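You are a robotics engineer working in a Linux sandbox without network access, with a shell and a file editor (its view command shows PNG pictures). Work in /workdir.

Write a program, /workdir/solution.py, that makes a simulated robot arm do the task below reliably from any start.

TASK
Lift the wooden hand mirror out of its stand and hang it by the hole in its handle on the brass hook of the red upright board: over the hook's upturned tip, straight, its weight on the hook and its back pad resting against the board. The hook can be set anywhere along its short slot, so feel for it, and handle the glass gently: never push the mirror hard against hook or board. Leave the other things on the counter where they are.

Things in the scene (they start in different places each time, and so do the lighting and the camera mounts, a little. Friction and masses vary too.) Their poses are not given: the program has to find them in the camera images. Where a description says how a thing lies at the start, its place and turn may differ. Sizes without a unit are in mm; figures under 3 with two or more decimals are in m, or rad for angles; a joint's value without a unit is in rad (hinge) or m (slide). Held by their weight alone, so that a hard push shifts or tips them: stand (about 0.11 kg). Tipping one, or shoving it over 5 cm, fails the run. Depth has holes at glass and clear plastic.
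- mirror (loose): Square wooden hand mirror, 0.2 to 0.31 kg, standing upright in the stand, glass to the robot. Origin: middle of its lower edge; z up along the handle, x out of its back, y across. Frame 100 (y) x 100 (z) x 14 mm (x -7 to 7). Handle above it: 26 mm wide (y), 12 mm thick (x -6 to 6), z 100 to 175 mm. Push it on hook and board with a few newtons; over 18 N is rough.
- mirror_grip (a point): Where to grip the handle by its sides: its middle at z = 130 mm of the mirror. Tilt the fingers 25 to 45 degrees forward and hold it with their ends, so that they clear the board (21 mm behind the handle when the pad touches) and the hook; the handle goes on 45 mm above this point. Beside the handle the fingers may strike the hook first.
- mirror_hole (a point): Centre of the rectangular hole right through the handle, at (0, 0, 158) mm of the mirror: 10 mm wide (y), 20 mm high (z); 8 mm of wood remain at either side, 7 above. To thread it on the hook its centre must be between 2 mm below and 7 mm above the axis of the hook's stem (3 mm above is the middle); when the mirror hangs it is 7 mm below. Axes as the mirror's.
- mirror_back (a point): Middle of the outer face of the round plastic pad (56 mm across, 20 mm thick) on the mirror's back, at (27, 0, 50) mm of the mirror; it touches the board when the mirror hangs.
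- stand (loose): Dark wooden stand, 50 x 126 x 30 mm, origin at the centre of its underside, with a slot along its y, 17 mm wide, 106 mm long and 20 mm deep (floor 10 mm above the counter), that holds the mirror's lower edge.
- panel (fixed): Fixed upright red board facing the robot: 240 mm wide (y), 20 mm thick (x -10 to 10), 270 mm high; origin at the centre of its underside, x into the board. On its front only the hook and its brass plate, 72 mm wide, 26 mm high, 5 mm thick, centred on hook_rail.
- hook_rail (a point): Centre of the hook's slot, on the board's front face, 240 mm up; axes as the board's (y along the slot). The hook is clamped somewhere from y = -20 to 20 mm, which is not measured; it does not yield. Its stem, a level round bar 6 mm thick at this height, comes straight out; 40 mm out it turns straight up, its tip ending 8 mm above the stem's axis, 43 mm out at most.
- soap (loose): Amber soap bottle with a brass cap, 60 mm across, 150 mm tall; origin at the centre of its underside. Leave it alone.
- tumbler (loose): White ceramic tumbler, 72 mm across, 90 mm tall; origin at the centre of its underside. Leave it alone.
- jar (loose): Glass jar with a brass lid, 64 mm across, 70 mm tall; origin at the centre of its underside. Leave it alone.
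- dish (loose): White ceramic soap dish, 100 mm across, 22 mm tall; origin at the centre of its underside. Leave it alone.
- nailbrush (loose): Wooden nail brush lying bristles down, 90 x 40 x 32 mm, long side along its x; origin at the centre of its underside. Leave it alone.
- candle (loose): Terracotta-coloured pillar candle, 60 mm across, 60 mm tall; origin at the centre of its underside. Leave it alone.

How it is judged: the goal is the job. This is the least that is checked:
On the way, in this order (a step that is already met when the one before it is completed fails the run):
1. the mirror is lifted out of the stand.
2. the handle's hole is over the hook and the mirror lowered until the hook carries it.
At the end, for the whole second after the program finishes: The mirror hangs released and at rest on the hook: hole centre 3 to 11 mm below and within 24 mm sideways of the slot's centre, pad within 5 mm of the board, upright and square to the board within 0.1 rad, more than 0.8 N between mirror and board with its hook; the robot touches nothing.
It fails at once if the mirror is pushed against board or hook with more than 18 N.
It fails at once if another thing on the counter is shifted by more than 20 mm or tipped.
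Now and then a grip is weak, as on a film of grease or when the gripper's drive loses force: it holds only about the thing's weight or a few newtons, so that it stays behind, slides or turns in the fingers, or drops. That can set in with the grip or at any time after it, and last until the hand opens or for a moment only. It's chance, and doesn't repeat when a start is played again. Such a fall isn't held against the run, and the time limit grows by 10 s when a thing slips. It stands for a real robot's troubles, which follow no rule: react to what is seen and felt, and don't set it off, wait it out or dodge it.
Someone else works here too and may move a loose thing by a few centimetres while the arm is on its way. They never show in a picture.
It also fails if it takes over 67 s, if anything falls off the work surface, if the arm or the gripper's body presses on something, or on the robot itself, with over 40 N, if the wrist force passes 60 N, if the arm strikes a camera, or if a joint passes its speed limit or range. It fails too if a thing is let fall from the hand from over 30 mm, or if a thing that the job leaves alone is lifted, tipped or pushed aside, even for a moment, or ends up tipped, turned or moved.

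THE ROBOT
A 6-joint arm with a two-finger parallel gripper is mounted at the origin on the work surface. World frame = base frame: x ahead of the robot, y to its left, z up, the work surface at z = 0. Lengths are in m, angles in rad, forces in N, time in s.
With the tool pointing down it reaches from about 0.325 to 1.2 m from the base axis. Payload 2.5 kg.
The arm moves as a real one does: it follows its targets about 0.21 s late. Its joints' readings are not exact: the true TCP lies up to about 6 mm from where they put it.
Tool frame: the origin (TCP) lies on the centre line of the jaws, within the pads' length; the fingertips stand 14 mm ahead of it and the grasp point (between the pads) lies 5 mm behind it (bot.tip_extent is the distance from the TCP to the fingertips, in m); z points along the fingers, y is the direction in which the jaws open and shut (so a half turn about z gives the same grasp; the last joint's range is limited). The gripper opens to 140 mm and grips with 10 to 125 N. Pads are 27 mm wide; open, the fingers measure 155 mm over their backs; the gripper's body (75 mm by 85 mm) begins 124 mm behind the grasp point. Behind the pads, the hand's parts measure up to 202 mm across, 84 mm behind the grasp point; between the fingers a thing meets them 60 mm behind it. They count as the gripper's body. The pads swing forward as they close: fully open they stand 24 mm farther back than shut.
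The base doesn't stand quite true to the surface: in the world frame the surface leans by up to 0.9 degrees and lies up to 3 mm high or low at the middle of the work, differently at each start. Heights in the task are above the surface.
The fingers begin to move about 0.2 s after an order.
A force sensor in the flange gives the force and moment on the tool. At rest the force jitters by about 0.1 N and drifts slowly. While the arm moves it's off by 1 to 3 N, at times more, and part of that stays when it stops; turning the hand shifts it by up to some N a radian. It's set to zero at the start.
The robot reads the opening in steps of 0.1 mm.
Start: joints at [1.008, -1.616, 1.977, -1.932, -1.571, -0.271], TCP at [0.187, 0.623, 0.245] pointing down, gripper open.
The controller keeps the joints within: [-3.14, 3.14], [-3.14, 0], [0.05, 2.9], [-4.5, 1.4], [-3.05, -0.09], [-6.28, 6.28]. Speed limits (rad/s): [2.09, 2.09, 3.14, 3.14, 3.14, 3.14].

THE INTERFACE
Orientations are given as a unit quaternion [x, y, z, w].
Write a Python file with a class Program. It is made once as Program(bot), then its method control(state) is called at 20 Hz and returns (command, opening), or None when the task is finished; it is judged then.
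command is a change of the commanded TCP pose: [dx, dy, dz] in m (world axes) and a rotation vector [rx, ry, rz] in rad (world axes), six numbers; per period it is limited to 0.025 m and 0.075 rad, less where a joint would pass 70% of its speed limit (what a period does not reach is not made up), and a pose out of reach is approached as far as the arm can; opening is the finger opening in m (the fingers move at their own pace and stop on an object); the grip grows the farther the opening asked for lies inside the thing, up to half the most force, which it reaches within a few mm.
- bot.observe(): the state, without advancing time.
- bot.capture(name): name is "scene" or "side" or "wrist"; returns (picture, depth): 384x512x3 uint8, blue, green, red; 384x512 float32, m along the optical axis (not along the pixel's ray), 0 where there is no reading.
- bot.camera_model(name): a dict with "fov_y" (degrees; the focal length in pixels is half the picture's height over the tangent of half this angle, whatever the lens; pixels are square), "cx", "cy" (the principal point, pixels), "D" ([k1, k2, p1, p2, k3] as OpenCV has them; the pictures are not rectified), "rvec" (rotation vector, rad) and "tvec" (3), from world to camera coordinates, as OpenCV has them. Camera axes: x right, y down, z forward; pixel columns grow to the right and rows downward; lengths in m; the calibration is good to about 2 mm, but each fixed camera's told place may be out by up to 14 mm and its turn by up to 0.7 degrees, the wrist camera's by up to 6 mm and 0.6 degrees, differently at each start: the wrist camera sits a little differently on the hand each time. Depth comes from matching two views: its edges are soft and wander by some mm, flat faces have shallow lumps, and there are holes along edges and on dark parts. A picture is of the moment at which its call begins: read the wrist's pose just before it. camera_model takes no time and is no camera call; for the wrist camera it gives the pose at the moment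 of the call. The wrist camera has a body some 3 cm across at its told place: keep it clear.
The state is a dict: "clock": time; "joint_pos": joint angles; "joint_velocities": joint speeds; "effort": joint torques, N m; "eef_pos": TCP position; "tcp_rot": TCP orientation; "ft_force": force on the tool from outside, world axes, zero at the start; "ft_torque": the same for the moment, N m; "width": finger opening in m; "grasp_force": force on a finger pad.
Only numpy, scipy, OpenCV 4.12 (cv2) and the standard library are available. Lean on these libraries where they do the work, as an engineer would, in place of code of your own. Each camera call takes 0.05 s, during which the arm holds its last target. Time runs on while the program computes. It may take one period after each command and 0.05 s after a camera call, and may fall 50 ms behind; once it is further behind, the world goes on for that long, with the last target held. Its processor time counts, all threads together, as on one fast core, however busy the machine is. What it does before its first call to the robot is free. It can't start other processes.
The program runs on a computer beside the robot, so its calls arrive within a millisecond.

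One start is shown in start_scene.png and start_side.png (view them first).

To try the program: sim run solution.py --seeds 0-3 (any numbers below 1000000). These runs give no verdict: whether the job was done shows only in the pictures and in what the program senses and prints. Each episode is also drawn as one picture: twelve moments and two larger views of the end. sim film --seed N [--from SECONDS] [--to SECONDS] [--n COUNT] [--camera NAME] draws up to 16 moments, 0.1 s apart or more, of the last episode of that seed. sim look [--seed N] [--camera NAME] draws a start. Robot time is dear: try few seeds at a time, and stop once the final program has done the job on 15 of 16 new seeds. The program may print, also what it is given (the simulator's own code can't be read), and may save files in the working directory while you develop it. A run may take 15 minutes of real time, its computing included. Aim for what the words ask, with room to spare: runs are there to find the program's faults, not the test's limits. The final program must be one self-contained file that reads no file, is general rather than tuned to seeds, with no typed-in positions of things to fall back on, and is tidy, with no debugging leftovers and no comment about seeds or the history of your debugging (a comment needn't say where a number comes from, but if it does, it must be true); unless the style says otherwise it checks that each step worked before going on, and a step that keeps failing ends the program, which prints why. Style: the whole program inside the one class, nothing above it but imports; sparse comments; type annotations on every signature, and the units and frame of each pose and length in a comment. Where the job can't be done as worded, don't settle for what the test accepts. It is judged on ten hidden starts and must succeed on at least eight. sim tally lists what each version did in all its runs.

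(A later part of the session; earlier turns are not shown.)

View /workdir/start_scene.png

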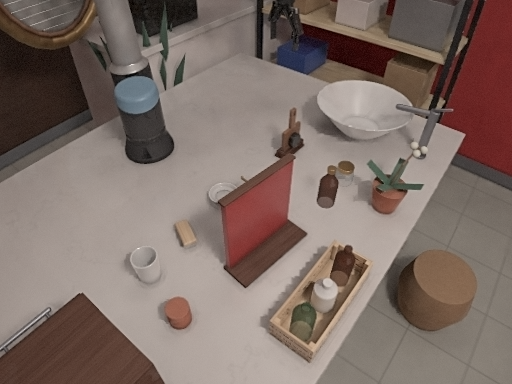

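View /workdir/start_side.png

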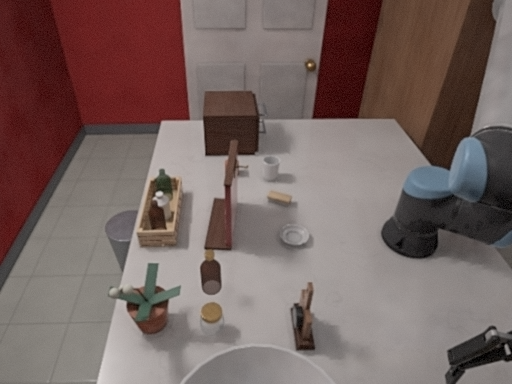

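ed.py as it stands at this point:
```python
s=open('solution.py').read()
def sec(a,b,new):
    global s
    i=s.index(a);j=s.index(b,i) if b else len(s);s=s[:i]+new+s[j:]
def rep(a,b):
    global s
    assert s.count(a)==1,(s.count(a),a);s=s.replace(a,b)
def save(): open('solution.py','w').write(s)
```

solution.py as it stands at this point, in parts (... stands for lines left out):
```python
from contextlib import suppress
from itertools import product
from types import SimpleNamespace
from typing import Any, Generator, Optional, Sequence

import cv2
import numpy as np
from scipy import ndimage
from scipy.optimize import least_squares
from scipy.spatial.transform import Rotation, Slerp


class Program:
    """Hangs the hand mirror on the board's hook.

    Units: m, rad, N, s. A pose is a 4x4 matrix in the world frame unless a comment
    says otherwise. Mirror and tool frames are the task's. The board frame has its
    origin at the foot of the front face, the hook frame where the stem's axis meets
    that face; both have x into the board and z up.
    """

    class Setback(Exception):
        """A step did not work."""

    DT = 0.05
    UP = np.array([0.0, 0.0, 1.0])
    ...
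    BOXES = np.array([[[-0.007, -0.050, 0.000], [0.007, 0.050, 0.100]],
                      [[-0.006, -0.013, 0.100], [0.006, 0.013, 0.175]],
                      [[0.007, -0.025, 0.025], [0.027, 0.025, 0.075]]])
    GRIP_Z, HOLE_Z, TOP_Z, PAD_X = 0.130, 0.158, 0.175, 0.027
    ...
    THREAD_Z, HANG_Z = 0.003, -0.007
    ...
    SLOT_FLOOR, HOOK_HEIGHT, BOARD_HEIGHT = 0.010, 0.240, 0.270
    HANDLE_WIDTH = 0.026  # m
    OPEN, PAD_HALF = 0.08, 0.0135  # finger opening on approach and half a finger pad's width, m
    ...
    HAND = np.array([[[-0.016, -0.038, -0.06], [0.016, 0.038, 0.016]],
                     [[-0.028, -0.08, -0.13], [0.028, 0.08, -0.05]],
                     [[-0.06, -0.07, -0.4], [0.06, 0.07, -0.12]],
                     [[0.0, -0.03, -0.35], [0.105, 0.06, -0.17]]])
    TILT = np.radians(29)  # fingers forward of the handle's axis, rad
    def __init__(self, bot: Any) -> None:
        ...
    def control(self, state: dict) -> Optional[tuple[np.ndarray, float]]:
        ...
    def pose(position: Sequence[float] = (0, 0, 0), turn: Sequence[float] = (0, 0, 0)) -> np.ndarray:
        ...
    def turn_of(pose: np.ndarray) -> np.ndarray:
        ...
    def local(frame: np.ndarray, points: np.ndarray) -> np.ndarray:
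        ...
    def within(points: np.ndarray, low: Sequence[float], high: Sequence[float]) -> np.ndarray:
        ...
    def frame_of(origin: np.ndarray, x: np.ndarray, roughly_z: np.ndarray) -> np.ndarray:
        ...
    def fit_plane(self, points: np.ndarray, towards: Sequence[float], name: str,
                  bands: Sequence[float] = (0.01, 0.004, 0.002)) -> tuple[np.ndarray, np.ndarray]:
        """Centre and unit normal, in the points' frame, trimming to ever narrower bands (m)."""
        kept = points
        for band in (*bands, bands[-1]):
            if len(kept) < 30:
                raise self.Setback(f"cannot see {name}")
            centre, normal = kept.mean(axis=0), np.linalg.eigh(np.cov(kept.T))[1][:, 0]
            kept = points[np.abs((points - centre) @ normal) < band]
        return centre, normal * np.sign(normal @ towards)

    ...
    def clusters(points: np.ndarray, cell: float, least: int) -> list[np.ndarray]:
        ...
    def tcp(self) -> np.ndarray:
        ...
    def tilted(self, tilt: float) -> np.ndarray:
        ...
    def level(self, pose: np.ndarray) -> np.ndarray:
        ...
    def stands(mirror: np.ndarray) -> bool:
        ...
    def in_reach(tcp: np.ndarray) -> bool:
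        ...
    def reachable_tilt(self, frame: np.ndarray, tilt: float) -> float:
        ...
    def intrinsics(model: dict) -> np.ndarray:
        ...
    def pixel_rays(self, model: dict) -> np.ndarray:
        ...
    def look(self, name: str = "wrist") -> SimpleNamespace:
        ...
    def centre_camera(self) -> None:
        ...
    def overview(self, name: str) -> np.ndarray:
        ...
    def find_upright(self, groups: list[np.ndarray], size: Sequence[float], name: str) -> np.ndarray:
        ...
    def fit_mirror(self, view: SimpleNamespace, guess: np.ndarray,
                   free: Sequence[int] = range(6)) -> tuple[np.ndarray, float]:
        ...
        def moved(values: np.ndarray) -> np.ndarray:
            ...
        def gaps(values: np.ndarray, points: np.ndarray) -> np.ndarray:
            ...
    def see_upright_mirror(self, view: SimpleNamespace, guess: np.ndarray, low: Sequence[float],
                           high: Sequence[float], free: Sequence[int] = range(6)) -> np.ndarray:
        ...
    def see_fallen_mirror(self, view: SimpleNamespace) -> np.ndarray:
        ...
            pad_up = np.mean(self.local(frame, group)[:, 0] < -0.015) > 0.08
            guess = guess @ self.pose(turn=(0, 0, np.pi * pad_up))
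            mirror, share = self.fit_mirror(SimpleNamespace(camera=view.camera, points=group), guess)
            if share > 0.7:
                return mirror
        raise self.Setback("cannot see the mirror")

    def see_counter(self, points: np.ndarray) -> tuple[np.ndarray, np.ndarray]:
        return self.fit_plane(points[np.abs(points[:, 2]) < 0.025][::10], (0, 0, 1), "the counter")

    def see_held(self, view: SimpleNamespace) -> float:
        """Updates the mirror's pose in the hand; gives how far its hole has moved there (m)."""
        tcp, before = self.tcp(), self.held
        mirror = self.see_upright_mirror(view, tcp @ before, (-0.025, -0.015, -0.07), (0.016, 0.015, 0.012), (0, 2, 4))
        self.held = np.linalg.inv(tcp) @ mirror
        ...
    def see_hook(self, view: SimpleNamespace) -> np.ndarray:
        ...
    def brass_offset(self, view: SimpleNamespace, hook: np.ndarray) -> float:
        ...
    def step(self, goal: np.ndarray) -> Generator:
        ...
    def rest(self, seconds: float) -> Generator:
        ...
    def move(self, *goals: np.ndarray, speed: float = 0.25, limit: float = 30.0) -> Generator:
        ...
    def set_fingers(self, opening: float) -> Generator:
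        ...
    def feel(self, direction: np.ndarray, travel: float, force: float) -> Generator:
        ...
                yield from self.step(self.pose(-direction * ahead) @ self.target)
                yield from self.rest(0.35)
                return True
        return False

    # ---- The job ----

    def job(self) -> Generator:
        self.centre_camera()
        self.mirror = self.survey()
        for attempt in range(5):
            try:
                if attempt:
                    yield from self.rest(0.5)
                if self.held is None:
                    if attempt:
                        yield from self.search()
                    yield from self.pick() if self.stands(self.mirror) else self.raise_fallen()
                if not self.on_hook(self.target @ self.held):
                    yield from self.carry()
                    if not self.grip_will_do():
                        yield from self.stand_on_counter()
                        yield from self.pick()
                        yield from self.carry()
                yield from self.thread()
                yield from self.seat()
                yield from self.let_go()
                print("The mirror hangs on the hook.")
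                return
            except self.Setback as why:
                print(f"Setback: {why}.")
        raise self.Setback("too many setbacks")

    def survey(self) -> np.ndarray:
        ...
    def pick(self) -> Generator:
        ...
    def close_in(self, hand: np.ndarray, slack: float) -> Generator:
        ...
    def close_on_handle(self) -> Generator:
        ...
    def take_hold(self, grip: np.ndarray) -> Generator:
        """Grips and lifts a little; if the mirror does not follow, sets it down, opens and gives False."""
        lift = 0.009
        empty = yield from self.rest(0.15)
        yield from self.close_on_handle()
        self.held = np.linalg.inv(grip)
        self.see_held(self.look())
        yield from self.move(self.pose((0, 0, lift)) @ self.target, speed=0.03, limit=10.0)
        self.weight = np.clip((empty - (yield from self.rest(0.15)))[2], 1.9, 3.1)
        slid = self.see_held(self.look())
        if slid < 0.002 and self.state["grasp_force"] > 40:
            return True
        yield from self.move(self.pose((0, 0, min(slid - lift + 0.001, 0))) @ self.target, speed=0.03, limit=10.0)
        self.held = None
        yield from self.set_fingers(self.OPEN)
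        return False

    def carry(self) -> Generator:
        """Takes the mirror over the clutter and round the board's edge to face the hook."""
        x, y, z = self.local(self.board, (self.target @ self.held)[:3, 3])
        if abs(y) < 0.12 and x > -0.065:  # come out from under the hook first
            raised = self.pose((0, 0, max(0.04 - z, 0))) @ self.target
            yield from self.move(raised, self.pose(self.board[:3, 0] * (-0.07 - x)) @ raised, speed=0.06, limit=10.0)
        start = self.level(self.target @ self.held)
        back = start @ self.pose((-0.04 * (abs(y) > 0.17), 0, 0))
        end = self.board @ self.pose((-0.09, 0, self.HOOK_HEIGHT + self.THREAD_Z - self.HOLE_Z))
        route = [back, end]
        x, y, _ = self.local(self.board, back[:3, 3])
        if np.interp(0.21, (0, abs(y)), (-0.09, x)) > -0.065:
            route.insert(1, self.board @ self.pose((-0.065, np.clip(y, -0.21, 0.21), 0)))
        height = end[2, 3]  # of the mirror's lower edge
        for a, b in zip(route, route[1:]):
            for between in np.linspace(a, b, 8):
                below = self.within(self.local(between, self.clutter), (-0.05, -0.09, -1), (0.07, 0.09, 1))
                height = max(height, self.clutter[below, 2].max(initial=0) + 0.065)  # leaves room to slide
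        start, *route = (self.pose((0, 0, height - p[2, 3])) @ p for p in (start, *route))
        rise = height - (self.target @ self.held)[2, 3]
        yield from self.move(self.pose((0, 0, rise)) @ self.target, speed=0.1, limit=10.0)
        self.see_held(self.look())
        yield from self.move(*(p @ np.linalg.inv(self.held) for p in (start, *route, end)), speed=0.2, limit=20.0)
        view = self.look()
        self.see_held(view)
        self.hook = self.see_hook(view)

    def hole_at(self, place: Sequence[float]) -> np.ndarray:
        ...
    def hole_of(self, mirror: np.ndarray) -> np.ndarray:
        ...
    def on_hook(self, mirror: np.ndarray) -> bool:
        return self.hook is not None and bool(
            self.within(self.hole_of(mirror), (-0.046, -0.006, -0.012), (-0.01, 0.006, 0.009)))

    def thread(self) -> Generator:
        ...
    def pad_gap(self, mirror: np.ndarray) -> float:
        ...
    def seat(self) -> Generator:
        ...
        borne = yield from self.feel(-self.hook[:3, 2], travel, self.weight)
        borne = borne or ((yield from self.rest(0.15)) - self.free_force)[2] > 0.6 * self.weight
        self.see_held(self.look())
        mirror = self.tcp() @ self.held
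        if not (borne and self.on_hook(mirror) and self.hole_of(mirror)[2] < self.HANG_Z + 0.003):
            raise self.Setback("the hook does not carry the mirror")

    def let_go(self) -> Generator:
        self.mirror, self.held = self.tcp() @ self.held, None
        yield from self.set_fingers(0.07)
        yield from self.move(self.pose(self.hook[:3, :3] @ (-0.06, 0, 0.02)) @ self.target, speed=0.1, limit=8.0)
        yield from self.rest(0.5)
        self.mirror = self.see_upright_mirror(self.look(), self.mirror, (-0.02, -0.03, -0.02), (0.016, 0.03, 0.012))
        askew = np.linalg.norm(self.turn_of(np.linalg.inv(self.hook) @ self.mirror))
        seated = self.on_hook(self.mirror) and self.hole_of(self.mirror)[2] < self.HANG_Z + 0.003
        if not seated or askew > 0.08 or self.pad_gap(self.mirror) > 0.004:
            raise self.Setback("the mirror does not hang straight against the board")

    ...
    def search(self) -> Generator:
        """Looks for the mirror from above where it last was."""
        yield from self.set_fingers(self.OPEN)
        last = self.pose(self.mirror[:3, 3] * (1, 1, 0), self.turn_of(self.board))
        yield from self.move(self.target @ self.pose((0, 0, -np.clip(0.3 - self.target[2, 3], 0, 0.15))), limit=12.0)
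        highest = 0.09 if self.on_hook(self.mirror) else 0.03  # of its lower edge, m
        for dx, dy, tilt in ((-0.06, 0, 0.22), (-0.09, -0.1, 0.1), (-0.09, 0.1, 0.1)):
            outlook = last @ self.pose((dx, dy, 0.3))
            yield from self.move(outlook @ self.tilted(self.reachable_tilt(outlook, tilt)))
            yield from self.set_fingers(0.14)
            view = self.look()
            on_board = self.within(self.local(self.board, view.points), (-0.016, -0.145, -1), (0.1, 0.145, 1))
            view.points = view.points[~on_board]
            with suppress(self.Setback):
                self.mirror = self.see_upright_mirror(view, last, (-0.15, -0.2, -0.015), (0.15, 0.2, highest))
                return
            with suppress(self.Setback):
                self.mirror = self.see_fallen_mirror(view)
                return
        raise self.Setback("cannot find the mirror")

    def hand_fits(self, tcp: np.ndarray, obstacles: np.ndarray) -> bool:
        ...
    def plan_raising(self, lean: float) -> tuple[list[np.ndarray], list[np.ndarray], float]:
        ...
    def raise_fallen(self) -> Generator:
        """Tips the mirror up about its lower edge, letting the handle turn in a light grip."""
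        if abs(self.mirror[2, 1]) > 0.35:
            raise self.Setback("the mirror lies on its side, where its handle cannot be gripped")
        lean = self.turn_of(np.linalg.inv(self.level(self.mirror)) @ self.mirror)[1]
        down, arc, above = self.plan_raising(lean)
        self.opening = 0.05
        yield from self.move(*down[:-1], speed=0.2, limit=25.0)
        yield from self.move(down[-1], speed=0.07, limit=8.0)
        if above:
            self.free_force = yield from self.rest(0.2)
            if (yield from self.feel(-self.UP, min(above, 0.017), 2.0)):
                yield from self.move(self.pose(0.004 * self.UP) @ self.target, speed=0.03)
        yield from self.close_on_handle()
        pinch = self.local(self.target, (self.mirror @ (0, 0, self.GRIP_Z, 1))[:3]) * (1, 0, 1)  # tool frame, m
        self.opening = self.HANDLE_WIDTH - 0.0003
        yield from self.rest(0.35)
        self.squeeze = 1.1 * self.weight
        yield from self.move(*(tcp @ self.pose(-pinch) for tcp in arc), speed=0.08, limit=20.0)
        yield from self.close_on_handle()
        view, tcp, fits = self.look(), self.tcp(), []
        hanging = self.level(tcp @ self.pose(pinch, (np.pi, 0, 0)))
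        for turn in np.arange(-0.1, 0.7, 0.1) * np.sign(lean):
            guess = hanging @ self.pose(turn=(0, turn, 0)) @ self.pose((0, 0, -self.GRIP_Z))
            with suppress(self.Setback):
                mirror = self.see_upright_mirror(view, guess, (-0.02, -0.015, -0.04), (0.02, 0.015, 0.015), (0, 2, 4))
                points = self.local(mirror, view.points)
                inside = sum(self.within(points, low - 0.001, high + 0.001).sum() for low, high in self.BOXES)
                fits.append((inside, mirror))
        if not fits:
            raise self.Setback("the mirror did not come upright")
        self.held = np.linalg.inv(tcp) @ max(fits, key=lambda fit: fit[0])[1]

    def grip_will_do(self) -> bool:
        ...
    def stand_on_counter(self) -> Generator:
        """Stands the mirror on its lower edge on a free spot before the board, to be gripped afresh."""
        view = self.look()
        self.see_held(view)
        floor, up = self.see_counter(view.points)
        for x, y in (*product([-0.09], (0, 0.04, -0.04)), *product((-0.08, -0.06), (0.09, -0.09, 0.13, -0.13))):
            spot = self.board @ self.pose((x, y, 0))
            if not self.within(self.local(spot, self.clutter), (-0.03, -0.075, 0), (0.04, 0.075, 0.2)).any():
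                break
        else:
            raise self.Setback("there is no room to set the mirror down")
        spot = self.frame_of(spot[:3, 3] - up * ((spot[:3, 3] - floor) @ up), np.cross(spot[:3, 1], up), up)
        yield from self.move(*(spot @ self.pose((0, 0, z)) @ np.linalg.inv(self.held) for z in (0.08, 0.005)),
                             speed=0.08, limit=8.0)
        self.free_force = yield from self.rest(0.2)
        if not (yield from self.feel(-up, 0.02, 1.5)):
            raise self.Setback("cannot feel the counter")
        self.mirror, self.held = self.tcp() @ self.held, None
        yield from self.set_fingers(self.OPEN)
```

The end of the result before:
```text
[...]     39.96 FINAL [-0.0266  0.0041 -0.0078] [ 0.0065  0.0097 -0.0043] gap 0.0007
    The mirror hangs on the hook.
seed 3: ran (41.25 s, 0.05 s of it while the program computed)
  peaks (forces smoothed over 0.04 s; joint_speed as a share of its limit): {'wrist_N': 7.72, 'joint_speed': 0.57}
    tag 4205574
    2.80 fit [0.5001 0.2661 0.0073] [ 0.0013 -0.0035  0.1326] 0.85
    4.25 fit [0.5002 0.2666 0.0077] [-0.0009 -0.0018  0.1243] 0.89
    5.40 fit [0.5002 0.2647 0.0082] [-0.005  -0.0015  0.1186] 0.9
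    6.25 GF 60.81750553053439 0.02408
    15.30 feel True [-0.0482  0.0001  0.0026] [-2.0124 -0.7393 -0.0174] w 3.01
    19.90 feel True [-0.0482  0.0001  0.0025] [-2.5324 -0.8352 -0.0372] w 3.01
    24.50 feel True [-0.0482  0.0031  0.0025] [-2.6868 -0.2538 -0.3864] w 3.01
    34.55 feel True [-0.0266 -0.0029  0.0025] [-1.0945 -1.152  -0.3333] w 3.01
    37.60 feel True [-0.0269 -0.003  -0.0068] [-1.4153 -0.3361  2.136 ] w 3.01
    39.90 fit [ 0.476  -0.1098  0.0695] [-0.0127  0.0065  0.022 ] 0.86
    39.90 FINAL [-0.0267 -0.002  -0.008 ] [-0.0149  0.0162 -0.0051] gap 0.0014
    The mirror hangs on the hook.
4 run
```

```bash
cd /workdir; python3 - <<'E'
from ed import *
rep('(-0.046, -0.006, -0.012), (-0.01, 0.006, 0.009)','(-0.046, -0.009, -0.012), (-0.01, 0.009, 0.009)')
rep('key=lambda fit: fit[0]','key=itemgetter(0)')
rep('from types','from operator import itemgetter\nfrom types')
rep('''                print("The mirror hangs on the hook.")
''','''                print(f"The mirror hangs on the hook: hole {-1000 * self.hole_of(self.mirror)[2]:.1f} mm "
                      f"below the stem, pad {1000 * self.pad_gap(self.mirror):.1f} mm from the board.")
''')
rep('''    def job(self) -> Generator:
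''','''    def job(self) -> Generator:
        """Yields one command per period; after a setback it resumes from what the hand holds."""
''')
rep('''    def let_go(self) -> Generator:
''','''    def let_go(self) -> Generator:
        """Releases the mirror, backs away and checks how it hangs."""
''')
rep('''tuple[np.ndarray, np.ndarray]:
        return self.fit_plane(points[np.abs''','''tuple[np.ndarray, np.ndarray]:
        """A point on the counter (m) and its normal, in the points' frame."""
        return self.fit_plane(points[np.abs''')
rep('''        lift = 0.009
''','''        lift = 0.009  # m, world z: the lower edge stays inside the stand's slot
''')
rep('''        x, y, z = self.local(self.board, (self.target @ self.held)[:3, 3])
''','''        x, y, z = self.local(self.board, (self.target @ self.held)[:3, 3])  # lower edge, board frame, m
''')
rep('        route = [back, end]\n','        route = [back, end]  # mirror poses\n')
rep("# of the mirror's lower edge\n","# world z of the mirror's lower edge, m\n")
rep('''        for dx, dy, tilt in''','''        # Viewpoints: offsets from that place (m, board axes) and the fingers' tilt (rad).
        for dx, dy, tilt in''')
rep('''        for x, y in (*product''','''        # Spots to try: board frame, m.
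        for x, y in (*product''')
rep('''    says otherwise. Mirror and tool frames are the task's. The board frame has its
    origin at the foot of the front face, the hook frame where the stem's axis meets
    that face; both have x into the board and z up.
''','''    says otherwise; in `frame @ pose(offset)` and `within(local(frame, ...), low, high)`
    the lengths are in that frame. Mirror and tool frames are the task's. The board
    frame has its origin at the foot of the front face, the hook frame where the stem's
    axis meets that face; both have x into the board and z up.
''')
save()
E
cat solution.py; awk 'length>120' solution.py
```

```bash
cd /workdir; sim run solution.py --seeds 1000-1007
```

```text
from contextlib import suppress
from itertools import product
from operator import itemgetter
from types import SimpleNamespace
from typing import Any, Generator, Optional, Sequence

import cv2
import numpy as np
from scipy import ndimage
from scipy.optimize import least_squares
from scipy.spatial.transform import Rotation, Slerp


class Program:
    """Hangs the hand mirror on the board's hook.

    Units: m, rad, N, s. A pose is a 4x4 matrix in the world frame unless a comment
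    says otherwise; in `frame @ pose(offset)` and `within(local(frame, ...), low, high)`
    the lengths are in that frame. Mirror and tool frames are the task's. The board
    frame has its origin at the foot of the front face, the hook frame where the stem's
    axis meets that face; both have x into the board and z up.
    """

    class Setback(Exception):
        """A step did not work."""

    DT = 0.05
    UP = np.array([0.0, 0.0, 1.0])
    # Mirror frame, m: corners of frame, handle and pad (as a box), then key points.
    BOXES = np.array([[[-0.007, -0.050, 0.000], [0.007, 0.050, 0.100]],
                      [[-0.006, -0.013, 0.100], [0.006, 0.013, 0.175]],
                      [[0.007, -0.025, 0.025], [0.027, 0.025, 0.075]]])
    GRIP_Z, HOLE_Z, TOP_Z, PAD_X = 0.130, 0.158, 0.175, 0.027
    # Hook frame, m: the hole centre's height to thread and to hang.
    THREAD_Z, HANG_Z = 0.003, -0.007
    # Heights above the counter, m.
    SLOT_FLOOR, HOOK_HEIGHT, BOARD_HEIGHT = 0.010, 0.240, 0.270
    HANDLE_WIDTH = 0.026  # m
    OPEN, PAD_HALF = 0.08, 0.0135  # finger opening on approach and half a finger pad's width, m
    # Tool frame, m: corners of the room needed by fingers, linkage, body and camera.
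    HAND = np.array([[[-0.016, -0.038, -0.06], [0.016, 0.038, 0.016]],
                     [[-0.028, -0.08, -0.13], [0.028, 0.08, -0.05]],
                     [[-0.06, -0.07, -0.4], [0.06, 0.07, -0.12]],
                     [[0.0, -0.03, -0.35], [0.105, 0.06, -0.17]]])
    TILT = np.radians(29)  # fingers forward of the handle's axis, rad

    def __init__(self, bot: Any) -> None:
        self.bot = bot
        self.state = bot.observe()
        self.rays = {n: self.pixel_rays(bot.camera_model(n)) for n in ("scene", "side", "wrist")}
        self.target = self.tcp()  # commanded TCP pose
        self.opening = self.state["width"]
        self.squeeze = None  # pad force to keep by adjusting the opening
        self.camera_shift = 0.0  # wrist camera's mounting error along tool y, m
        self.held = None  # mirror pose in the tool frame while it is carried
        self.weight = 2.5  # of the mirror; nominal until it is weighed
        self.free_force = np.zeros(3)  # sensor reading while the held mirror touches nothing
        self.mirror = self.board = self.hook = None  # poses as last seen
        self.clutter = np.empty((0, 3))  # world points on the other things
        self.steps = self.job()

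    def control(self, state: dict) -> Optional[tuple[np.ndarray, float]]:
        self.state = state
        try:
            return next(self.steps, None)
        except self.Setback as why:
            print(f"Giving up: {why}.")
            return None

    # ---- Geometry ----

    @staticmethod
    def pose(position: Sequence[float] = (0, 0, 0), turn: Sequence[float] = (0, 0, 0)) -> np.ndarray:
        """Pose from a position (m) and a rotation vector (rad) in any one frame."""
        pose = np.eye(4)
        pose[:3, :3] = Rotation.from_rotvec(turn).as_matrix()
        pose[:3, 3] = position
        return pose

    @staticmethod
    def turn_of(pose: np.ndarray) -> np.ndarray:
        return Rotation.from_matrix(pose[:3, :3]).as_rotvec()

    @staticmethod
    def local(frame: np.ndarray, points: np.ndarray) -> np.ndarray:
        """World points in the given frame."""
        return (points - frame[:3, 3]) @ frame[:3, :3]

    @staticmethod
    def within(points: np.ndarray, low: Sequence[float], high: Sequence[float]) -> np.ndarray:
        return np.all((points > low) & (points < high), axis=-1)

    @staticmethod
    def frame_of(origin: np.ndarray, x: np.ndarray, roughly_z: np.ndarray) -> np.ndarray:
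        y = np.cross(roughly_z, x)
        axes = np.column_stack([x, y, np.cross(x, y)])
        frame = np.eye(4)
        frame[:3, :3], frame[:3, 3] = axes / np.linalg.norm(axes, axis=0), origin
        return frame

    def fit_plane(self, points: np.ndarray, towards: Sequence[float], name: str,
                  bands: Sequence[float] = (0.01, 0.004, 0.002)) -> tuple[np.ndarray, np.ndarray]:
        """Centre and unit normal, in the points' frame, trimming to ever narrower bands (m)."""
        kept = points
        for band in (*bands, bands[-1]):
            if len(kept) < 30:
                raise self.Setback(f"cannot see {name}")
            centre, normal = kept.mean(axis=0), np.linalg.eigh(np.cov(kept.T))[1][:, 0]
            kept = points[np.abs((points - centre) @ normal) < band]
        return centre, normal * np.sign(normal @ towards)

    @staticmethod
    def clusters(points: np.ndarray, cell: float, least: int) -> list[np.ndarray]:
        """Groups of at least `least` points in touching voxels of side `cell` (m)."""
        if len(points) < least:
            return []
        index = tuple(((points - points.min(axis=0)) / cell).astype(int).T)
        grid = np.zeros([i.max() + 1 for i in index], np.int32)
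        np.add.at(grid, index, 1)
        labels = ndimage.label(grid >= 2, np.ones((3, 3, 3)))[0][index]
        return [points[labels == k] for k in np.flatnonzero(np.bincount(labels) >= least) if k]

    def tcp(self) -> np.ndarray:
        return self.pose(self.state["eef_pos"], Rotation.from_quat(self.state["tcp_rot"]).as_rotvec())

    def tilted(self, tilt: float) -> np.ndarray:
        """Tool axes in a frame with z up: fingers `tilt` (rad) forward of down, camera on the +x side."""
        return self.pose(turn=(0, -tilt, 0)) @ self.pose(turn=(np.pi, 0, 0))

    def level(self, pose: np.ndarray) -> np.ndarray:
        """The frame with the same origin and heading of y, but z straight up."""
        return self.pose(pose[:3, 3], (0, 0, np.arctan2(-pose[0, 1], pose[1, 1])))

    @staticmethod
    def stands(mirror: np.ndarray) -> bool:
        return mirror[2, 2] > 0.9 and abs(mirror[2, 0]) < 0.2

    @staticmethod
    def in_reach(tcp: np.ndarray) -> bool:
        """Whether the wrist, 0.346 m behind the TCP, stays far enough from the base axis."""
        return np.hypot(*(tcp @ (0, 0, -0.346, 1))[:2]) > 0.22

    def reachable_tilt(self, frame: np.ndarray, tilt: float) -> float:
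        """The most of `tilt` (rad) that is in reach with the TCP at `frame`."""
        while tilt > -0.5 and not self.in_reach(frame @ self.tilted(tilt)):
            tilt -= 0.02
        return tilt

    # ---- Seeing ----

    @staticmethod
    def intrinsics(model: dict) -> np.ndarray:
        focal = 192 / np.tan(np.radians(model["fov_y"]) / 2)
        return np.array([[focal, 0, model["cx"]], [0, focal, model["cy"]], [0, 0, 1]])

    def pixel_rays(self, model: dict) -> np.ndarray:
        pixels = np.dstack(np.meshgrid(np.arange(512.0), np.arange(384.0))).reshape(-1, 1, 2)
        flat = cv2.undistortPoints(pixels, self.intrinsics(model), model["D"])
        return np.dstack([flat.reshape(384, 512, 2), np.ones((384, 512))])

    def look(self, name: str = "wrist") -> SimpleNamespace:
        """A picture, its camera's pose and its world points, less those on the hand."""
        self.state = self.bot.observe()
        tcp, model = self.tcp(), self.bot.camera_model(name)
        picture, depth = self.bot.capture(name)
        camera = np.linalg.inv(self.pose(model["tvec"], model["rvec"]))
        if name == "wrist":
            camera[:3, 3] -= self.camera_shift * tcp[:3, 1]
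        points = (self.rays[name] * depth[..., None])[depth > 0] @ camera[:3, :3].T + camera[:3, 3]
        x, y, z = self.local(tcp, points).T
        fingers = (np.abs(x) < 0.028) & (np.abs(y) > self.state["width"] / 2 - 0.002) & (z < 0.02)
        hand = (fingers | (np.abs(x) < 0.05) & (z < -0.06)) & (np.abs(y) < 0.11)
        return SimpleNamespace(picture=picture, model=model, camera=camera,
                               points=points[~hand], all_points=points)

    def centre_camera(self) -> None:
        """Finds the wrist camera's sideways error from the open pads' inner faces."""
        points = self.local(self.tcp(), self.look().all_points)
        y = points[self.within(points, (-0.02, -0.09, -0.05), (0.02, 0.09, -0.02)), 1]
        if min(np.sum(y > 0), np.sum(y < 0)) > 50:
            self.camera_shift = (np.percentile(y[y > 0], 25) + np.percentile(y[y < 0], 75)) / 2

    def overview(self, name: str) -> np.ndarray:
        """A fixed camera's points on things ahead of the robot: world x, y and height above the counter."""
        points = self.look(name).points
        points = points[self.within(points, (0.2, -0.8, -0.04), (1.0, 0.8, 0.33))]
        centre, up = self.fit_plane(points[points[:, 2] < 0.04][::10], (0, 0, 1),
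                                    "the counter", (0.01, 0.005, 0.004))
        points[:, 2] = (points - centre) @ up
        return points[points[:, 2] > 0.008]

    def find_upright(self, groups: list[np.ndarray], size: Sequence[float], name: str) -> np.ndarray:
        """Rough pose of an upright slab facing the robot: on the counter, x away from the robot.

        `size` is its width, the width of its crest and its height, m.
        """
        sightings = []
        for group in groups:
            dx, dy, x, y = cv2.fitLine(group[::3, :2].astype(np.float32), cv2.DIST_HUBER, 0.003, 1e-4, 1e-3)[:, 0]
            yaw = np.arctan2(-dx * np.sign(dy), abs(dy))
            frame = self.pose((x, y, 0), (0, 0, yaw))
            slab = self.local(frame, group)
            slab = slab[np.abs(slab[:, 0]) < 0.025]
            if abs(yaw) > 1.0 or len(slab) < 0.6 * len(group):
                continue
            top = np.percentile(slab[:, 2], 99)
            low, high = np.percentile(slab[slab[:, 2] > top - 0.015], [2, 98], axis=0)
            seen = np.array([np.ptp(np.percentile(slab[:, 1], [2, 98])), high[1] - low[1], top])
            misfit = np.linalg.norm((seen - size) / (0.025, 0.02, 0.015))
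            sightings.append((misfit, *(frame @ np.r_[(low + high) / 2, 1])[:2], yaw))
        sightings = np.array(sorted(s for s in sightings if s[0] < 3))
        if not len(sightings):
            raise self.Setback(f"cannot find {name}")
        same = np.linalg.norm(sightings[:, None, 1:3] - sightings[:, 1:3], axis=2) < 0.06
        votes = same * (3 - sightings[:, 0])
        _, x, y, yaw = np.average(sightings, axis=0, weights=votes[np.argmax(votes.sum(axis=1))])
        return self.pose((x, y, 0), (0, 0, yaw))

    def fit_mirror(self, view: SimpleNamespace, guess: np.ndarray,
                   free: Sequence[int] = range(6)) -> tuple[np.ndarray, float]:
        """Fits the faces turned to the camera; gives the pose and the share of points they explain.

        `free` picks among x, y, z and the turns about them, in the mirror frame at the hole.
        """
        pivot = self.pose((0, 0, self.HOLE_Z))
        eye, faces = self.local(guess, view.camera[:3, 3]), []
        for box in self.BOXES:
            for axis in np.flatnonzero((eye < box[0]) | (eye > box[1])):
                faces.append(box.copy())
                faces[-1][:, axis] = np.clip(eye[axis], *box[:, axis])
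        low, high = np.transpose(faces, (1, 0, 2))[:, :, None]

        def moved(values: np.ndarray) -> np.ndarray:
            step = np.zeros(6)
            step[list(free)] = values
            return guess @ pivot @ self.pose(step[:3] * 0.01, step[3:] * 0.1) @ np.linalg.inv(pivot)

        def gaps(values: np.ndarray, points: np.ndarray) -> np.ndarray:
            points = self.local(moved(values), points)
            return np.sqrt(np.square(points - np.clip(points, low, high)).sum(axis=2).min(axis=0))

        foot = 0.028 if self.stands(guess) else -0.01  # leaves out the stand
        near = view.points[self.within(self.local(guess, view.points), (-0.025, -0.06, foot), (0.03, 0.06, 0.185))]
        near = near[::len(near) // 900 + 1]
        values = np.zeros(len(free))
        near = near[gaps(values, near) < 0.012]
        if len(near) < 100:
            raise self.Setback("cannot see the mirror")
        for scale in (0.003, 0.001):
            values = least_squares(gaps, values, args=(near,), loss="cauchy", f_scale=scale,
                                   ftol=1e-3, max_nfev=12).x
        return moved(values), float(np.mean(gaps(values, near) < 0.002))

    def see_upright_mirror(self, view: SimpleNamespace, guess: np.ndarray, low: Sequence[float],
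                           high: Sequence[float], free: Sequence[int] = range(6)) -> np.ndarray:
        """Mirror pose; the handle's top is sought from `low` to `high` (m, mirror axes) off its guessed place."""
        points = self.local(guess, view.points) - (0, 0, self.TOP_Z)
        points = points[self.within(points, low, high)]
        ends = []
        for group in self.clusters(points, 0.003, 60):
            heights = np.sort(group[:, 2])
            dense = np.flatnonzero(heights[50:] - heights[:-50] < 0.002)
            if len(dense):
                end = group[np.abs(group[:, 2] - heights[dense[-1]]) < 0.002]
                if np.all(np.std(end[:, :2], axis=0) < (0.007, 0.011)):
                    ends.append(np.median(end, axis=0))
        for end in sorted(ends, key=np.linalg.norm):
            mirror, share = self.fit_mirror(view, guess @ self.pose(end), free)
            if share > 0.6:
                return mirror
        raise self.Setback("the mirror is not where it should be")

    def see_fallen_mirror(self, view: SimpleNamespace) -> np.ndarray:
        """Pose of a mirror that lies on the counter or leans on something."""
        floor, up = self.see_counter(view.points)
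        height = (view.points - floor) @ up
        for group in self.clusters(view.points[(height > 0.006) & (height < 0.18)], 0.004, 1000):
            centre, down = self.fit_plane(group, (0, 0, -1), "the mirror", (0.01, 0.006, 0.003))
            face = group[np.abs((group - centre) @ down) < 0.003]
            along = np.linalg.eigh(np.cov(face.T))[1][:, 2]
            to_handle = along[2] if abs(along[2]) > 0.5 else np.sum(((face - centre) @ along) ** 3)
            frame = self.frame_of(centre, down, along * np.sign(to_handle))
            low, high = np.percentile(self.local(frame, face), [0.3, 99.7], axis=0)
            if not self.within((high - low)[1:], (0.085, 0.1), (0.12, 0.19)):
                continue
            guess = frame @ self.pose((0.007, (low[1] + high[1]) / 2, low[2]))
            pad_up = np.mean(self.local(frame, group)[:, 0] < -0.015) > 0.08
            guess = guess @ self.pose(turn=(0, 0, np.pi * pad_up))
            mirror, share = self.fit_mirror(SimpleNamespace(camera=view.camera, points=group), guess)
< truncated lines 290-472 >
...           print("The grip is weak; gripping again.")
        raise self.Setback("the grip keeps slipping")

    def close_in(self, hand: np.ndarray, slack: float) -> Generator:
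        """Brings the TCP within `slack` (m) of `hand` (mirror frame), following a mirror that was moved."""
        for _ in range(4):
            yield from self.move(self.mirror @ hand, speed=0.1, limit=6.0)
            self.mirror = self.see_upright_mirror(self.look(), self.mirror, (-0.07, -0.07, -0.015), (0.07, 0.07, 0.015))
            if np.linalg.norm((self.mirror @ hand - self.target)[:3, 3]) < slack:
                return
        raise self.Setback("the mirror does not keep still")

    def close_on_handle(self) -> Generator:
        yield from self.set_fingers(0.0)
        if abs(self.state["width"] - self.HANDLE_WIDTH) > 0.007:
            raise self.Setback("the fingers missed the handle")

    def take_hold(self, grip: np.ndarray) -> Generator:
        """Grips and lifts a little; if the mirror does not follow, sets it down, opens and gives False."""
        lift = 0.009  # m, world z: the lower edge stays inside the stand's slot
        empty = yield from self.rest(0.15)
        yield from self.close_on_handle()
        self.held = np.linalg.inv(grip)
        self.see_held(self.look())
        yield from self.move(self.pose((0, 0, lift)) @ self.target, speed=0.03, limit=10.0)
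        self.weight = np.clip((empty - (yield from self.rest(0.15)))[2], 1.9, 3.1)
        slid = self.see_held(self.look())
        if slid < 0.002 and self.state["grasp_force"] > 40:
            return True
        yield from self.move(self.pose((0, 0, min(slid - lift + 0.001, 0))) @ self.target, speed=0.03, limit=10.0)
        self.held = None
        yield from self.set_fingers(self.OPEN)
        return False

    def carry(self) -> Generator:
        """Takes the mirror over the clutter and round the board's edge to face the hook."""
        x, y, z = self.local(self.board, (self.target @ self.held)[:3, 3])  # lower edge, board frame, m
        if abs(y) < 0.12 and x > -0.065:  # come out from under the hook first
            raised = self.pose((0, 0, max(0.04 - z, 0))) @ self.target
            yield from self.move(raised, self.pose(self.board[:3, 0] * (-0.07 - x)) @ raised, speed=0.06, limit=10.0)
        start = self.level(self.target @ self.held)
        back = start @ self.pose((-0.04 * (abs(y) > 0.17), 0, 0))
        end = self.board @ self.pose((-0.09, 0, self.HOOK_HEIGHT + self.THREAD_Z - self.HOLE_Z))
        route = [back, end]  # mirror poses
        x, y, _ = self.local(self.board, back[:3, 3])
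        if np.interp(0.21, (0, abs(y)), (-0.09, x)) > -0.065:
            route.insert(1, self.board @ self.pose((-0.065, np.clip(y, -0.21, 0.21), 0)))
        height = end[2, 3]  # world z of the mirror's lower edge, m
        for a, b in zip(route, route[1:]):
            for between in np.linspace(a, b, 8):
                below = self.within(self.local(between, self.clutter), (-0.05, -0.09, -1), (0.07, 0.09, 1))
                height = max(height, self.clutter[below, 2].max(initial=0) + 0.065)  # leaves room to slide
        start, *route = (self.pose((0, 0, height - p[2, 3])) @ p for p in (start, *route))
        rise = height - (self.target @ self.held)[2, 3]
        yield from self.move(self.pose((0, 0, rise)) @ self.target, speed=0.1, limit=10.0)
        self.see_held(self.look())
        yield from self.move(*(p @ np.linalg.inv(self.held) for p in (start, *route, end)), speed=0.2, limit=20.0)
        view = self.look()
        self.see_held(view)
        self.hook = self.see_hook(view)

    def hole_at(self, place: Sequence[float]) -> np.ndarray:
        """TCP pose that puts the hole's centre at `place` (m, hook frame).

        The handle leans a trifle towards the board, so that gravity keeps the pad on it.
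        """
        mirror = self.hook @ self.pose(place, (0, 0.012, 0)) @ self.pose((0, 0, -self.HOLE_Z))
        return mirror @ np.linalg.inv(self.held)

    def hole_of(self, mirror: np.ndarray) -> np.ndarray:
        """The hole's centre in the hook frame (m)."""
        return self.local(self.hook, (mirror @ (0, 0, self.HOLE_Z, 1))[:3])

    def on_hook(self, mirror: np.ndarray) -> bool:
        return self.hook is not None and bool(
            self.within(self.hole_of(mirror), (-0.046, -0.009, -0.012), (-0.01, 0.009, 0.009)))

    def thread(self) -> Generator:
        """Feels the hole over the hook's tip and on until the pad meets the board."""
        # Hook frame, m: where to feel next, relative to where the hook is seen.
        for dy, dz in ((0, 0), (0, 0), (0.003, 0), (-0.003, 0), (0, 0.004), (0, -0.004)):
            x, y, z = self.hole_of(self.target @ self.held)
            if x > -0.052:
                z = self.THREAD_Z if x > -0.042 else z
                yield from self.move(self.hole_at((x, y, z)), self.hole_at((-0.055, y, z)), speed=0.02, limit=10.0)
            # End the approach in the direction of threading, which takes up the joints' play before the look.
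            place = np.array([-0.055, dy, self.THREAD_Z + dz])
            yield from self.move(self.hole_at(place - (0.012, 0, 0)), self.hole_at(place), speed=0.05, limit=10.0)
            view = self.look()
            self.see_held(view)
            with suppress(self.Setback):  # the handle may hide the hook from this close
                self.hook = self.see_hook(view)
            yield from self.move(self.hole_at(place + (0.003, 0, 0)), speed=0.03, limit=6.0)
            self.free_force = yield from self.rest(0.2)
            touched = yield from self.feel(self.hook[:3, 0], 0.028, 1.5)
            self.see_held(self.look())
            mirror = self.tcp() @ self.held
            if self.hole_of(mirror)[0] > -0.03 and self.pad_gap(mirror) < (0.004 if touched else 0.003):
                return
        raise self.Setback("the hole does not go over the hook")

    def pad_gap(self, mirror: np.ndarray) -> float:
        """Distance from the middle of the pad's face to the board (m)."""
        return -self.local(self.hook, (mirror @ (self.PAD_X, 0, 0.05, 1))[:3])[0]

    def seat(self) -> Generator:
        """Lowers the mirror until the hook carries it."""
        travel = self.hole_of(self.target @ self.held)[2] - self.HANG_Z + 0.004
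        borne = yield from self.feel(-self.hook[:3, 2], travel, self.weight)
        borne = borne or ((yield from self.rest(0.15)) - self.free_force)[2] > 0.6 * self.weight
        self.see_held(self.look())
        mirror = self.tcp() @ self.held
        if not (borne and self.on_hook(mirror) and self.hole_of(mirror)[2] < self.HANG_Z + 0.003):
            raise self.Setback("the hook does not carry the mirror")

    def let_go(self) -> Generator:
        """Releases the mirror, backs away and checks how it hangs."""
        self.mirror, self.held = self.tcp() @ self.held, None
        yield from self.set_fingers(0.07)
        yield from self.move(self.pose(self.hook[:3, :3] @ (-0.06, 0, 0.02)) @ self.target, speed=0.1, limit=8.0)
        yield from self.rest(0.5)
        self.mirror = self.see_upright_mirror(self.look(), self.mirror, (-0.02, -0.03, -0.02), (0.016, 0.03, 0.012))
        askew = np.linalg.norm(self.turn_of(np.linalg.inv(self.hook) @ self.mirror))
        seated = self.on_hook(self.mirror) and self.hole_of(self.mirror)[2] < self.HANG_Z + 0.003
        if not seated or askew > 0.08 or self.pad_gap(self.mirror) > 0.004:
            raise self.Setback("the mirror does not hang straight against the board")

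    # ---- After a drop ----

    def search(self) -> Generator:
        """Looks for the mirror from above where it last was."""
        yield from self.set_fingers(self.OPEN)
        last = self.pose(self.mirror[:3, 3] * (1, 1, 0), self.turn_of(self.board))
        yield from self.move(self.target @ self.pose((0, 0, -np.clip(0.3 - self.target[2, 3], 0, 0.15))), limit=12.0)
        highest = 0.09 if self.on_hook(self.mirror) else 0.03  # of its lower edge, m
        # Viewpoints: offsets from that place (m, board axes) and the fingers' tilt (rad).
        for dx, dy, tilt in ((-0.06, 0, 0.22), (-0.09, -0.1, 0.1), (-0.09, 0.1, 0.1)):
            outlook = last @ self.pose((dx, dy, 0.3))
            yield from self.move(outlook @ self.tilted(self.reachable_tilt(outlook, tilt)))
            yield from self.set_fingers(0.14)
            view = self.look()
            on_board = self.within(self.local(self.board, view.points), (-0.016, -0.145, -1), (0.1, 0.145, 1))
            view.points = view.points[~on_board]
            with suppress(self.Setback):
                self.mirror = self.see_upright_mirror(view, last, (-0.15, -0.2, -0.015), (0.15, 0.2, highest))
                return
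            with suppress(self.Setback):
                self.mirror = self.see_fallen_mirror(view)
                return
        raise self.Setback("cannot find the mirror")

    def hand_fits(self, tcp: np.ndarray, obstacles: np.ndarray) -> bool:
        """Whether the half-open hand can reach this pose and is clear of the world points there."""
        points = self.local(tcp, obstacles)
        return self.in_reach(tcp) and sum(self.within(points, *box).sum() for box in self.HAND) < 4

    def plan_raising(self, lean: float) -> tuple[list[np.ndarray], list[np.ndarray], float]:
        """TCP poses down to the handle of a mirror leaning by `lean` (rad), and up again.

        Also gives how far (m) above the handle the way down ends, to spare the fingertips.
        """
        points = self.look().points
        floor, up = self.see_counter(points)
        own = self.within(self.local(self.mirror, points), (-0.035, -0.06, -0.01), (0.035, 0.06, 0.185))
        seen = points[~own & ((points - floor) @ up > 0.008)][::6]
        tops = seen[(seen[:, 2] > 0.05) & (np.abs(seen[:, 2] - 0.225) > 0.03)][::3]  # solid below, unlike the hook
        obstacles = np.vstack([seen, *(tops * (1, 1, k) for k in np.arange(0.125, 1, 0.125))])
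        handle, edge = self.level(self.mirror @ self.pose((0, 0, self.GRIP_Z))), self.level(self.mirror)
        last_tilt = self.reachable_tilt(edge, self.TILT - 0.15 * np.sign(lean))
        drags = np.array([[0, 0, 0], [-0.04, 0, 0], [0, 0.05, 0], [0, -0.05, 0]])  # of the lower edge, m, its own axes
        for drag, tilt in product(drags, np.radians([0, 10, -10, 20, -20, 30, -30, 36, 42])):
            tips = self.bot.tip_extent * np.cos(tilt) + self.PAD_HALF * abs(np.sin(tilt))  # m below the TCP
            above = max(tips + 0.011 - (handle[:3, 3] - floor) @ up, 0)
            hand = handle @ self.pose((0, 0, above)) @ self.tilted(tilt) @ self.pose((0, 0, 0 if above else -0.008))
            near = hand @ self.pose((0, 0, -0.07))
            down = [self.pose((0, 0, (0.33 - near[2, 3]) * k)) @ near for k in (1, 0.5, 0)] + [hand]
            arc = [self.level(edge @ self.pose(drag * min(2 * k, 1), (0, lean * (1 - k), 0))
                              @ self.pose((0, 0, self.GRIP_Z))) @ self.tilted(tilt + (last_tilt - tilt) * k)
                   for k in np.linspace(0.125, 1, 8)]
            if all(self.hand_fits(tcp, obstacles) for tcp in down[::-1] + arc):
                return down, arc, above
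        raise self.Setback("there is no room to grip the fallen mirror")

    def raise_fallen(self) -> Generator:
        """Tips the mirror up about its lower edge, letting the handle turn in a light grip."""
        if abs(self.mirror[2, 1]) > 0.35:
            raise self.Setback("the mirror lies on its side, where its handle cannot be gripped")
        lean = self.turn_of(np.linalg.inv(self.level(self.mirror)) @ self.mirror)[1]
        down, arc, above = self.plan_raising(lean)
        self.opening = 0.05
        yield from self.move(*down[:-1], speed=0.2, limit=25.0)
        yield from self.move(down[-1], speed=0.07, limit=8.0)
        if above:
            self.free_force = yield from self.rest(0.2)
            if (yield from self.feel(-self.UP, min(above, 0.017), 2.0)):
                yield from self.move(self.pose(0.004 * self.UP) @ self.target, speed=0.03)
        yield from self.close_on_handle()
        pinch = self.local(self.target, (self.mirror @ (0, 0, self.GRIP_Z, 1))[:3]) * (1, 0, 1)  # tool frame, m
        self.opening = self.HANDLE_WIDTH - 0.0003
        yield from self.rest(0.35)
        self.squeeze = 1.1 * self.weight
        yield from self.move(*(tcp @ self.pose(-pinch) for tcp in arc), speed=0.08, limit=20.0)
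        yield from self.close_on_handle()
        view, tcp, fits = self.look(), self.tcp(), []
        hanging = self.level(tcp @ self.pose(pinch, (np.pi, 0, 0)))
        for turn in np.arange(-0.1, 0.7, 0.1) * np.sign(lean):
            guess = hanging @ self.pose(turn=(0, turn, 0)) @ self.pose((0, 0, -self.GRIP_Z))
            with suppress(self.Setback):
                mirror = self.see_upright_mirror(view, guess, (-0.02, -0.015, -0.04), (0.02, 0.015, 0.015), (0, 2, 4))
                points = self.local(mirror, view.points)
                inside = sum(self.within(points, low - 0.001, high + 0.001).sum() for low, high in self.BOXES)
                fits.append((inside, mirror))
        if not fits:
            raise self.Setback("the mirror did not come upright")
        self.held = np.linalg.inv(tcp) @ max(fits, key=itemgetter(0))[1]

    def grip_will_do(self) -> bool:
        """Whether the grip is deep enough, its tilt workable and the fingertips will clear the board."""
        grip = np.linalg.inv(self.held)
        tip = grip @ (self.PAD_HALF, 0, self.bot.tip_extent, 1)
        return tip[0] < self.PAD_X - 0.005 and grip[2, 3] < self.HOLE_Z + 0.007 and 0.2 < np.arcsin(grip[0, 2]) < 0.65

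    def stand_on_counter(self) -> Generator:
        """Stands the mirror on its lower edge on a free spot before the board, to be gripped afresh."""
        view = self.look()
        self.see_held(view)
        floor, up = self.see_counter(view.points)
        # Spots to try: board frame, m.
        for x, y in (*product([-0.09], (0, 0.04, -0.04)), *product((-0.08, -0.06), (0.09, -0.09, 0.13, -0.13))):
            spot = self.board @ self.pose((x, y, 0))
            if not self.within(self.local(spot, self.clutter), (-0.03, -0.075, 0), (0.04, 0.075, 0.2)).any():
                break
        else:
            raise self.Setback("there is no room to set the mirror down")
        spot = self.frame_of(spot[:3, 3] - up * ((spot[:3, 3] - floor) @ up), np.cross(spot[:3, 1], up), up)
        yield from self.move(*(spot @ self.pose((0, 0, z)) @ np.linalg.inv(self.held) for z in (0.08, 0.005)),
                             speed=0.08, limit=8.0)
        self.free_force = yield from self.rest(0.2)
        if not (yield from self.feel(-up, 0.02, 1.5)):
            raise self.Setback("cannot feel the counter")
        self.mirror, self.held = self.tcp() @ self.held, None
        yield from self.set_fingers(self.OPEN)
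```

```text
seed 1000: ran (27.65 s, 0.15 s of it while the program computed)
  peaks (forces smoothed over 0.04 s; joint_speed as a share of its limit): {'wrist_N': 7.35, 'joint_speed': 0.35}
  printed:
    The mirror hangs on the hook: hole 7.6 mm below the stem, pad 0.4 mm from the board.
seed 1001: ran (28.17 s, 0.17 s of it while the program computed)
  peaks (forces smoothed over 0.04 s; joint_speed as a share of its limit): {'wrist_N': 5.97, 'joint_speed': 0.6}
  printed:
    The mirror hangs on the hook: hole 8.1 mm below the stem, pad 1.3 mm from the board.
seed 1002: ran (31.52 s, 0.17 s of it while the program computed)
  peaks (forces smoothed over 0.04 s; joint_speed as a share of its limit): {'wrist_N': 5.36, 'joint_speed': 0.49}
  printed:
    The grip is weak; gripping again.
    The mirror hangs on the hook: hole 7.8 mm below the stem, pad 1.6 mm from the board.
seed 1003: ran (27.52 s, 0.12 s of it while the program computed)
  peaks (forces smoothed over 0.04 s; joint_speed as a share of its limit): {'wrist_N': 6.08, 'joint_speed': 0.35}
  printed:
    The mirror hangs on the hook: hole 7.7 mm below the stem, pad 0.9 mm from the board.
seed 1004: ran (27.28 s, 0.08 s of it while the program computed)
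  peaks (forces smoothed over 0.04 s; joint_speed as a share of its limit): {'wrist_N': 5.24, 'joint_speed': 0.4}
  printed:
    The mirror hangs on the hook: hole 7.2 mm below the stem, pad 0.8 mm from the board.
seed 1005: ran (28.08 s, 0.13 s of it while the program computed)
  peaks (forces smoothed over 0.04 s; joint_speed as a share of its limit): {'wrist_N': 5.23, 'joint_speed': 0.45}
  printed:
    The mirror hangs on the hook: hole 7.4 mm below the stem, pad 1.1 mm from the board.
seed 1006: ran (27.08 s, 0.08 s of it while the program computed)
  peaks (forces smoothed over 0.04 s; joint_speed as a share of its limit): {'wrist_N': 5.08, 'joint_speed': 0.45}
  printed:
    The mirror hangs on the hook: hole 7.7 mm below the stem, pad 0.9 mm from the board.
seed 1007: ran (27.25 s)
  peaks (forces smoothed over 0.04 s; joint_speed as a share of its limit): {'wrist_N': 5.89, 'joint_speed': 0.32}
  printed:
    The mirror hangs on the hook: hole 7.1 mm below the stem, pad 0.9 mm from the board.
seed 1000 drawn, picture: /workdir/pics/film_74_1000.png
seed 1001 drawn, picture: /workdir/pics/film_74_1001.png
seed 1002 drawn, picture: /workdir/pics/film_74_1002.png
seed 1003 drawn, picture: /workdir/pics/film_74_1003.png
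seed 1004 drawn, picture: /workdir/pics/film_74_1004.png
seed 1005 drawn, picture: /workdir/pics/film_74_1005.png
seed 1006 drawn, picture: /workdir/pics/film_74_1006.png
seed 1007 drawn, picture: /workdir/pics/film_74_1007.png
8 run
```

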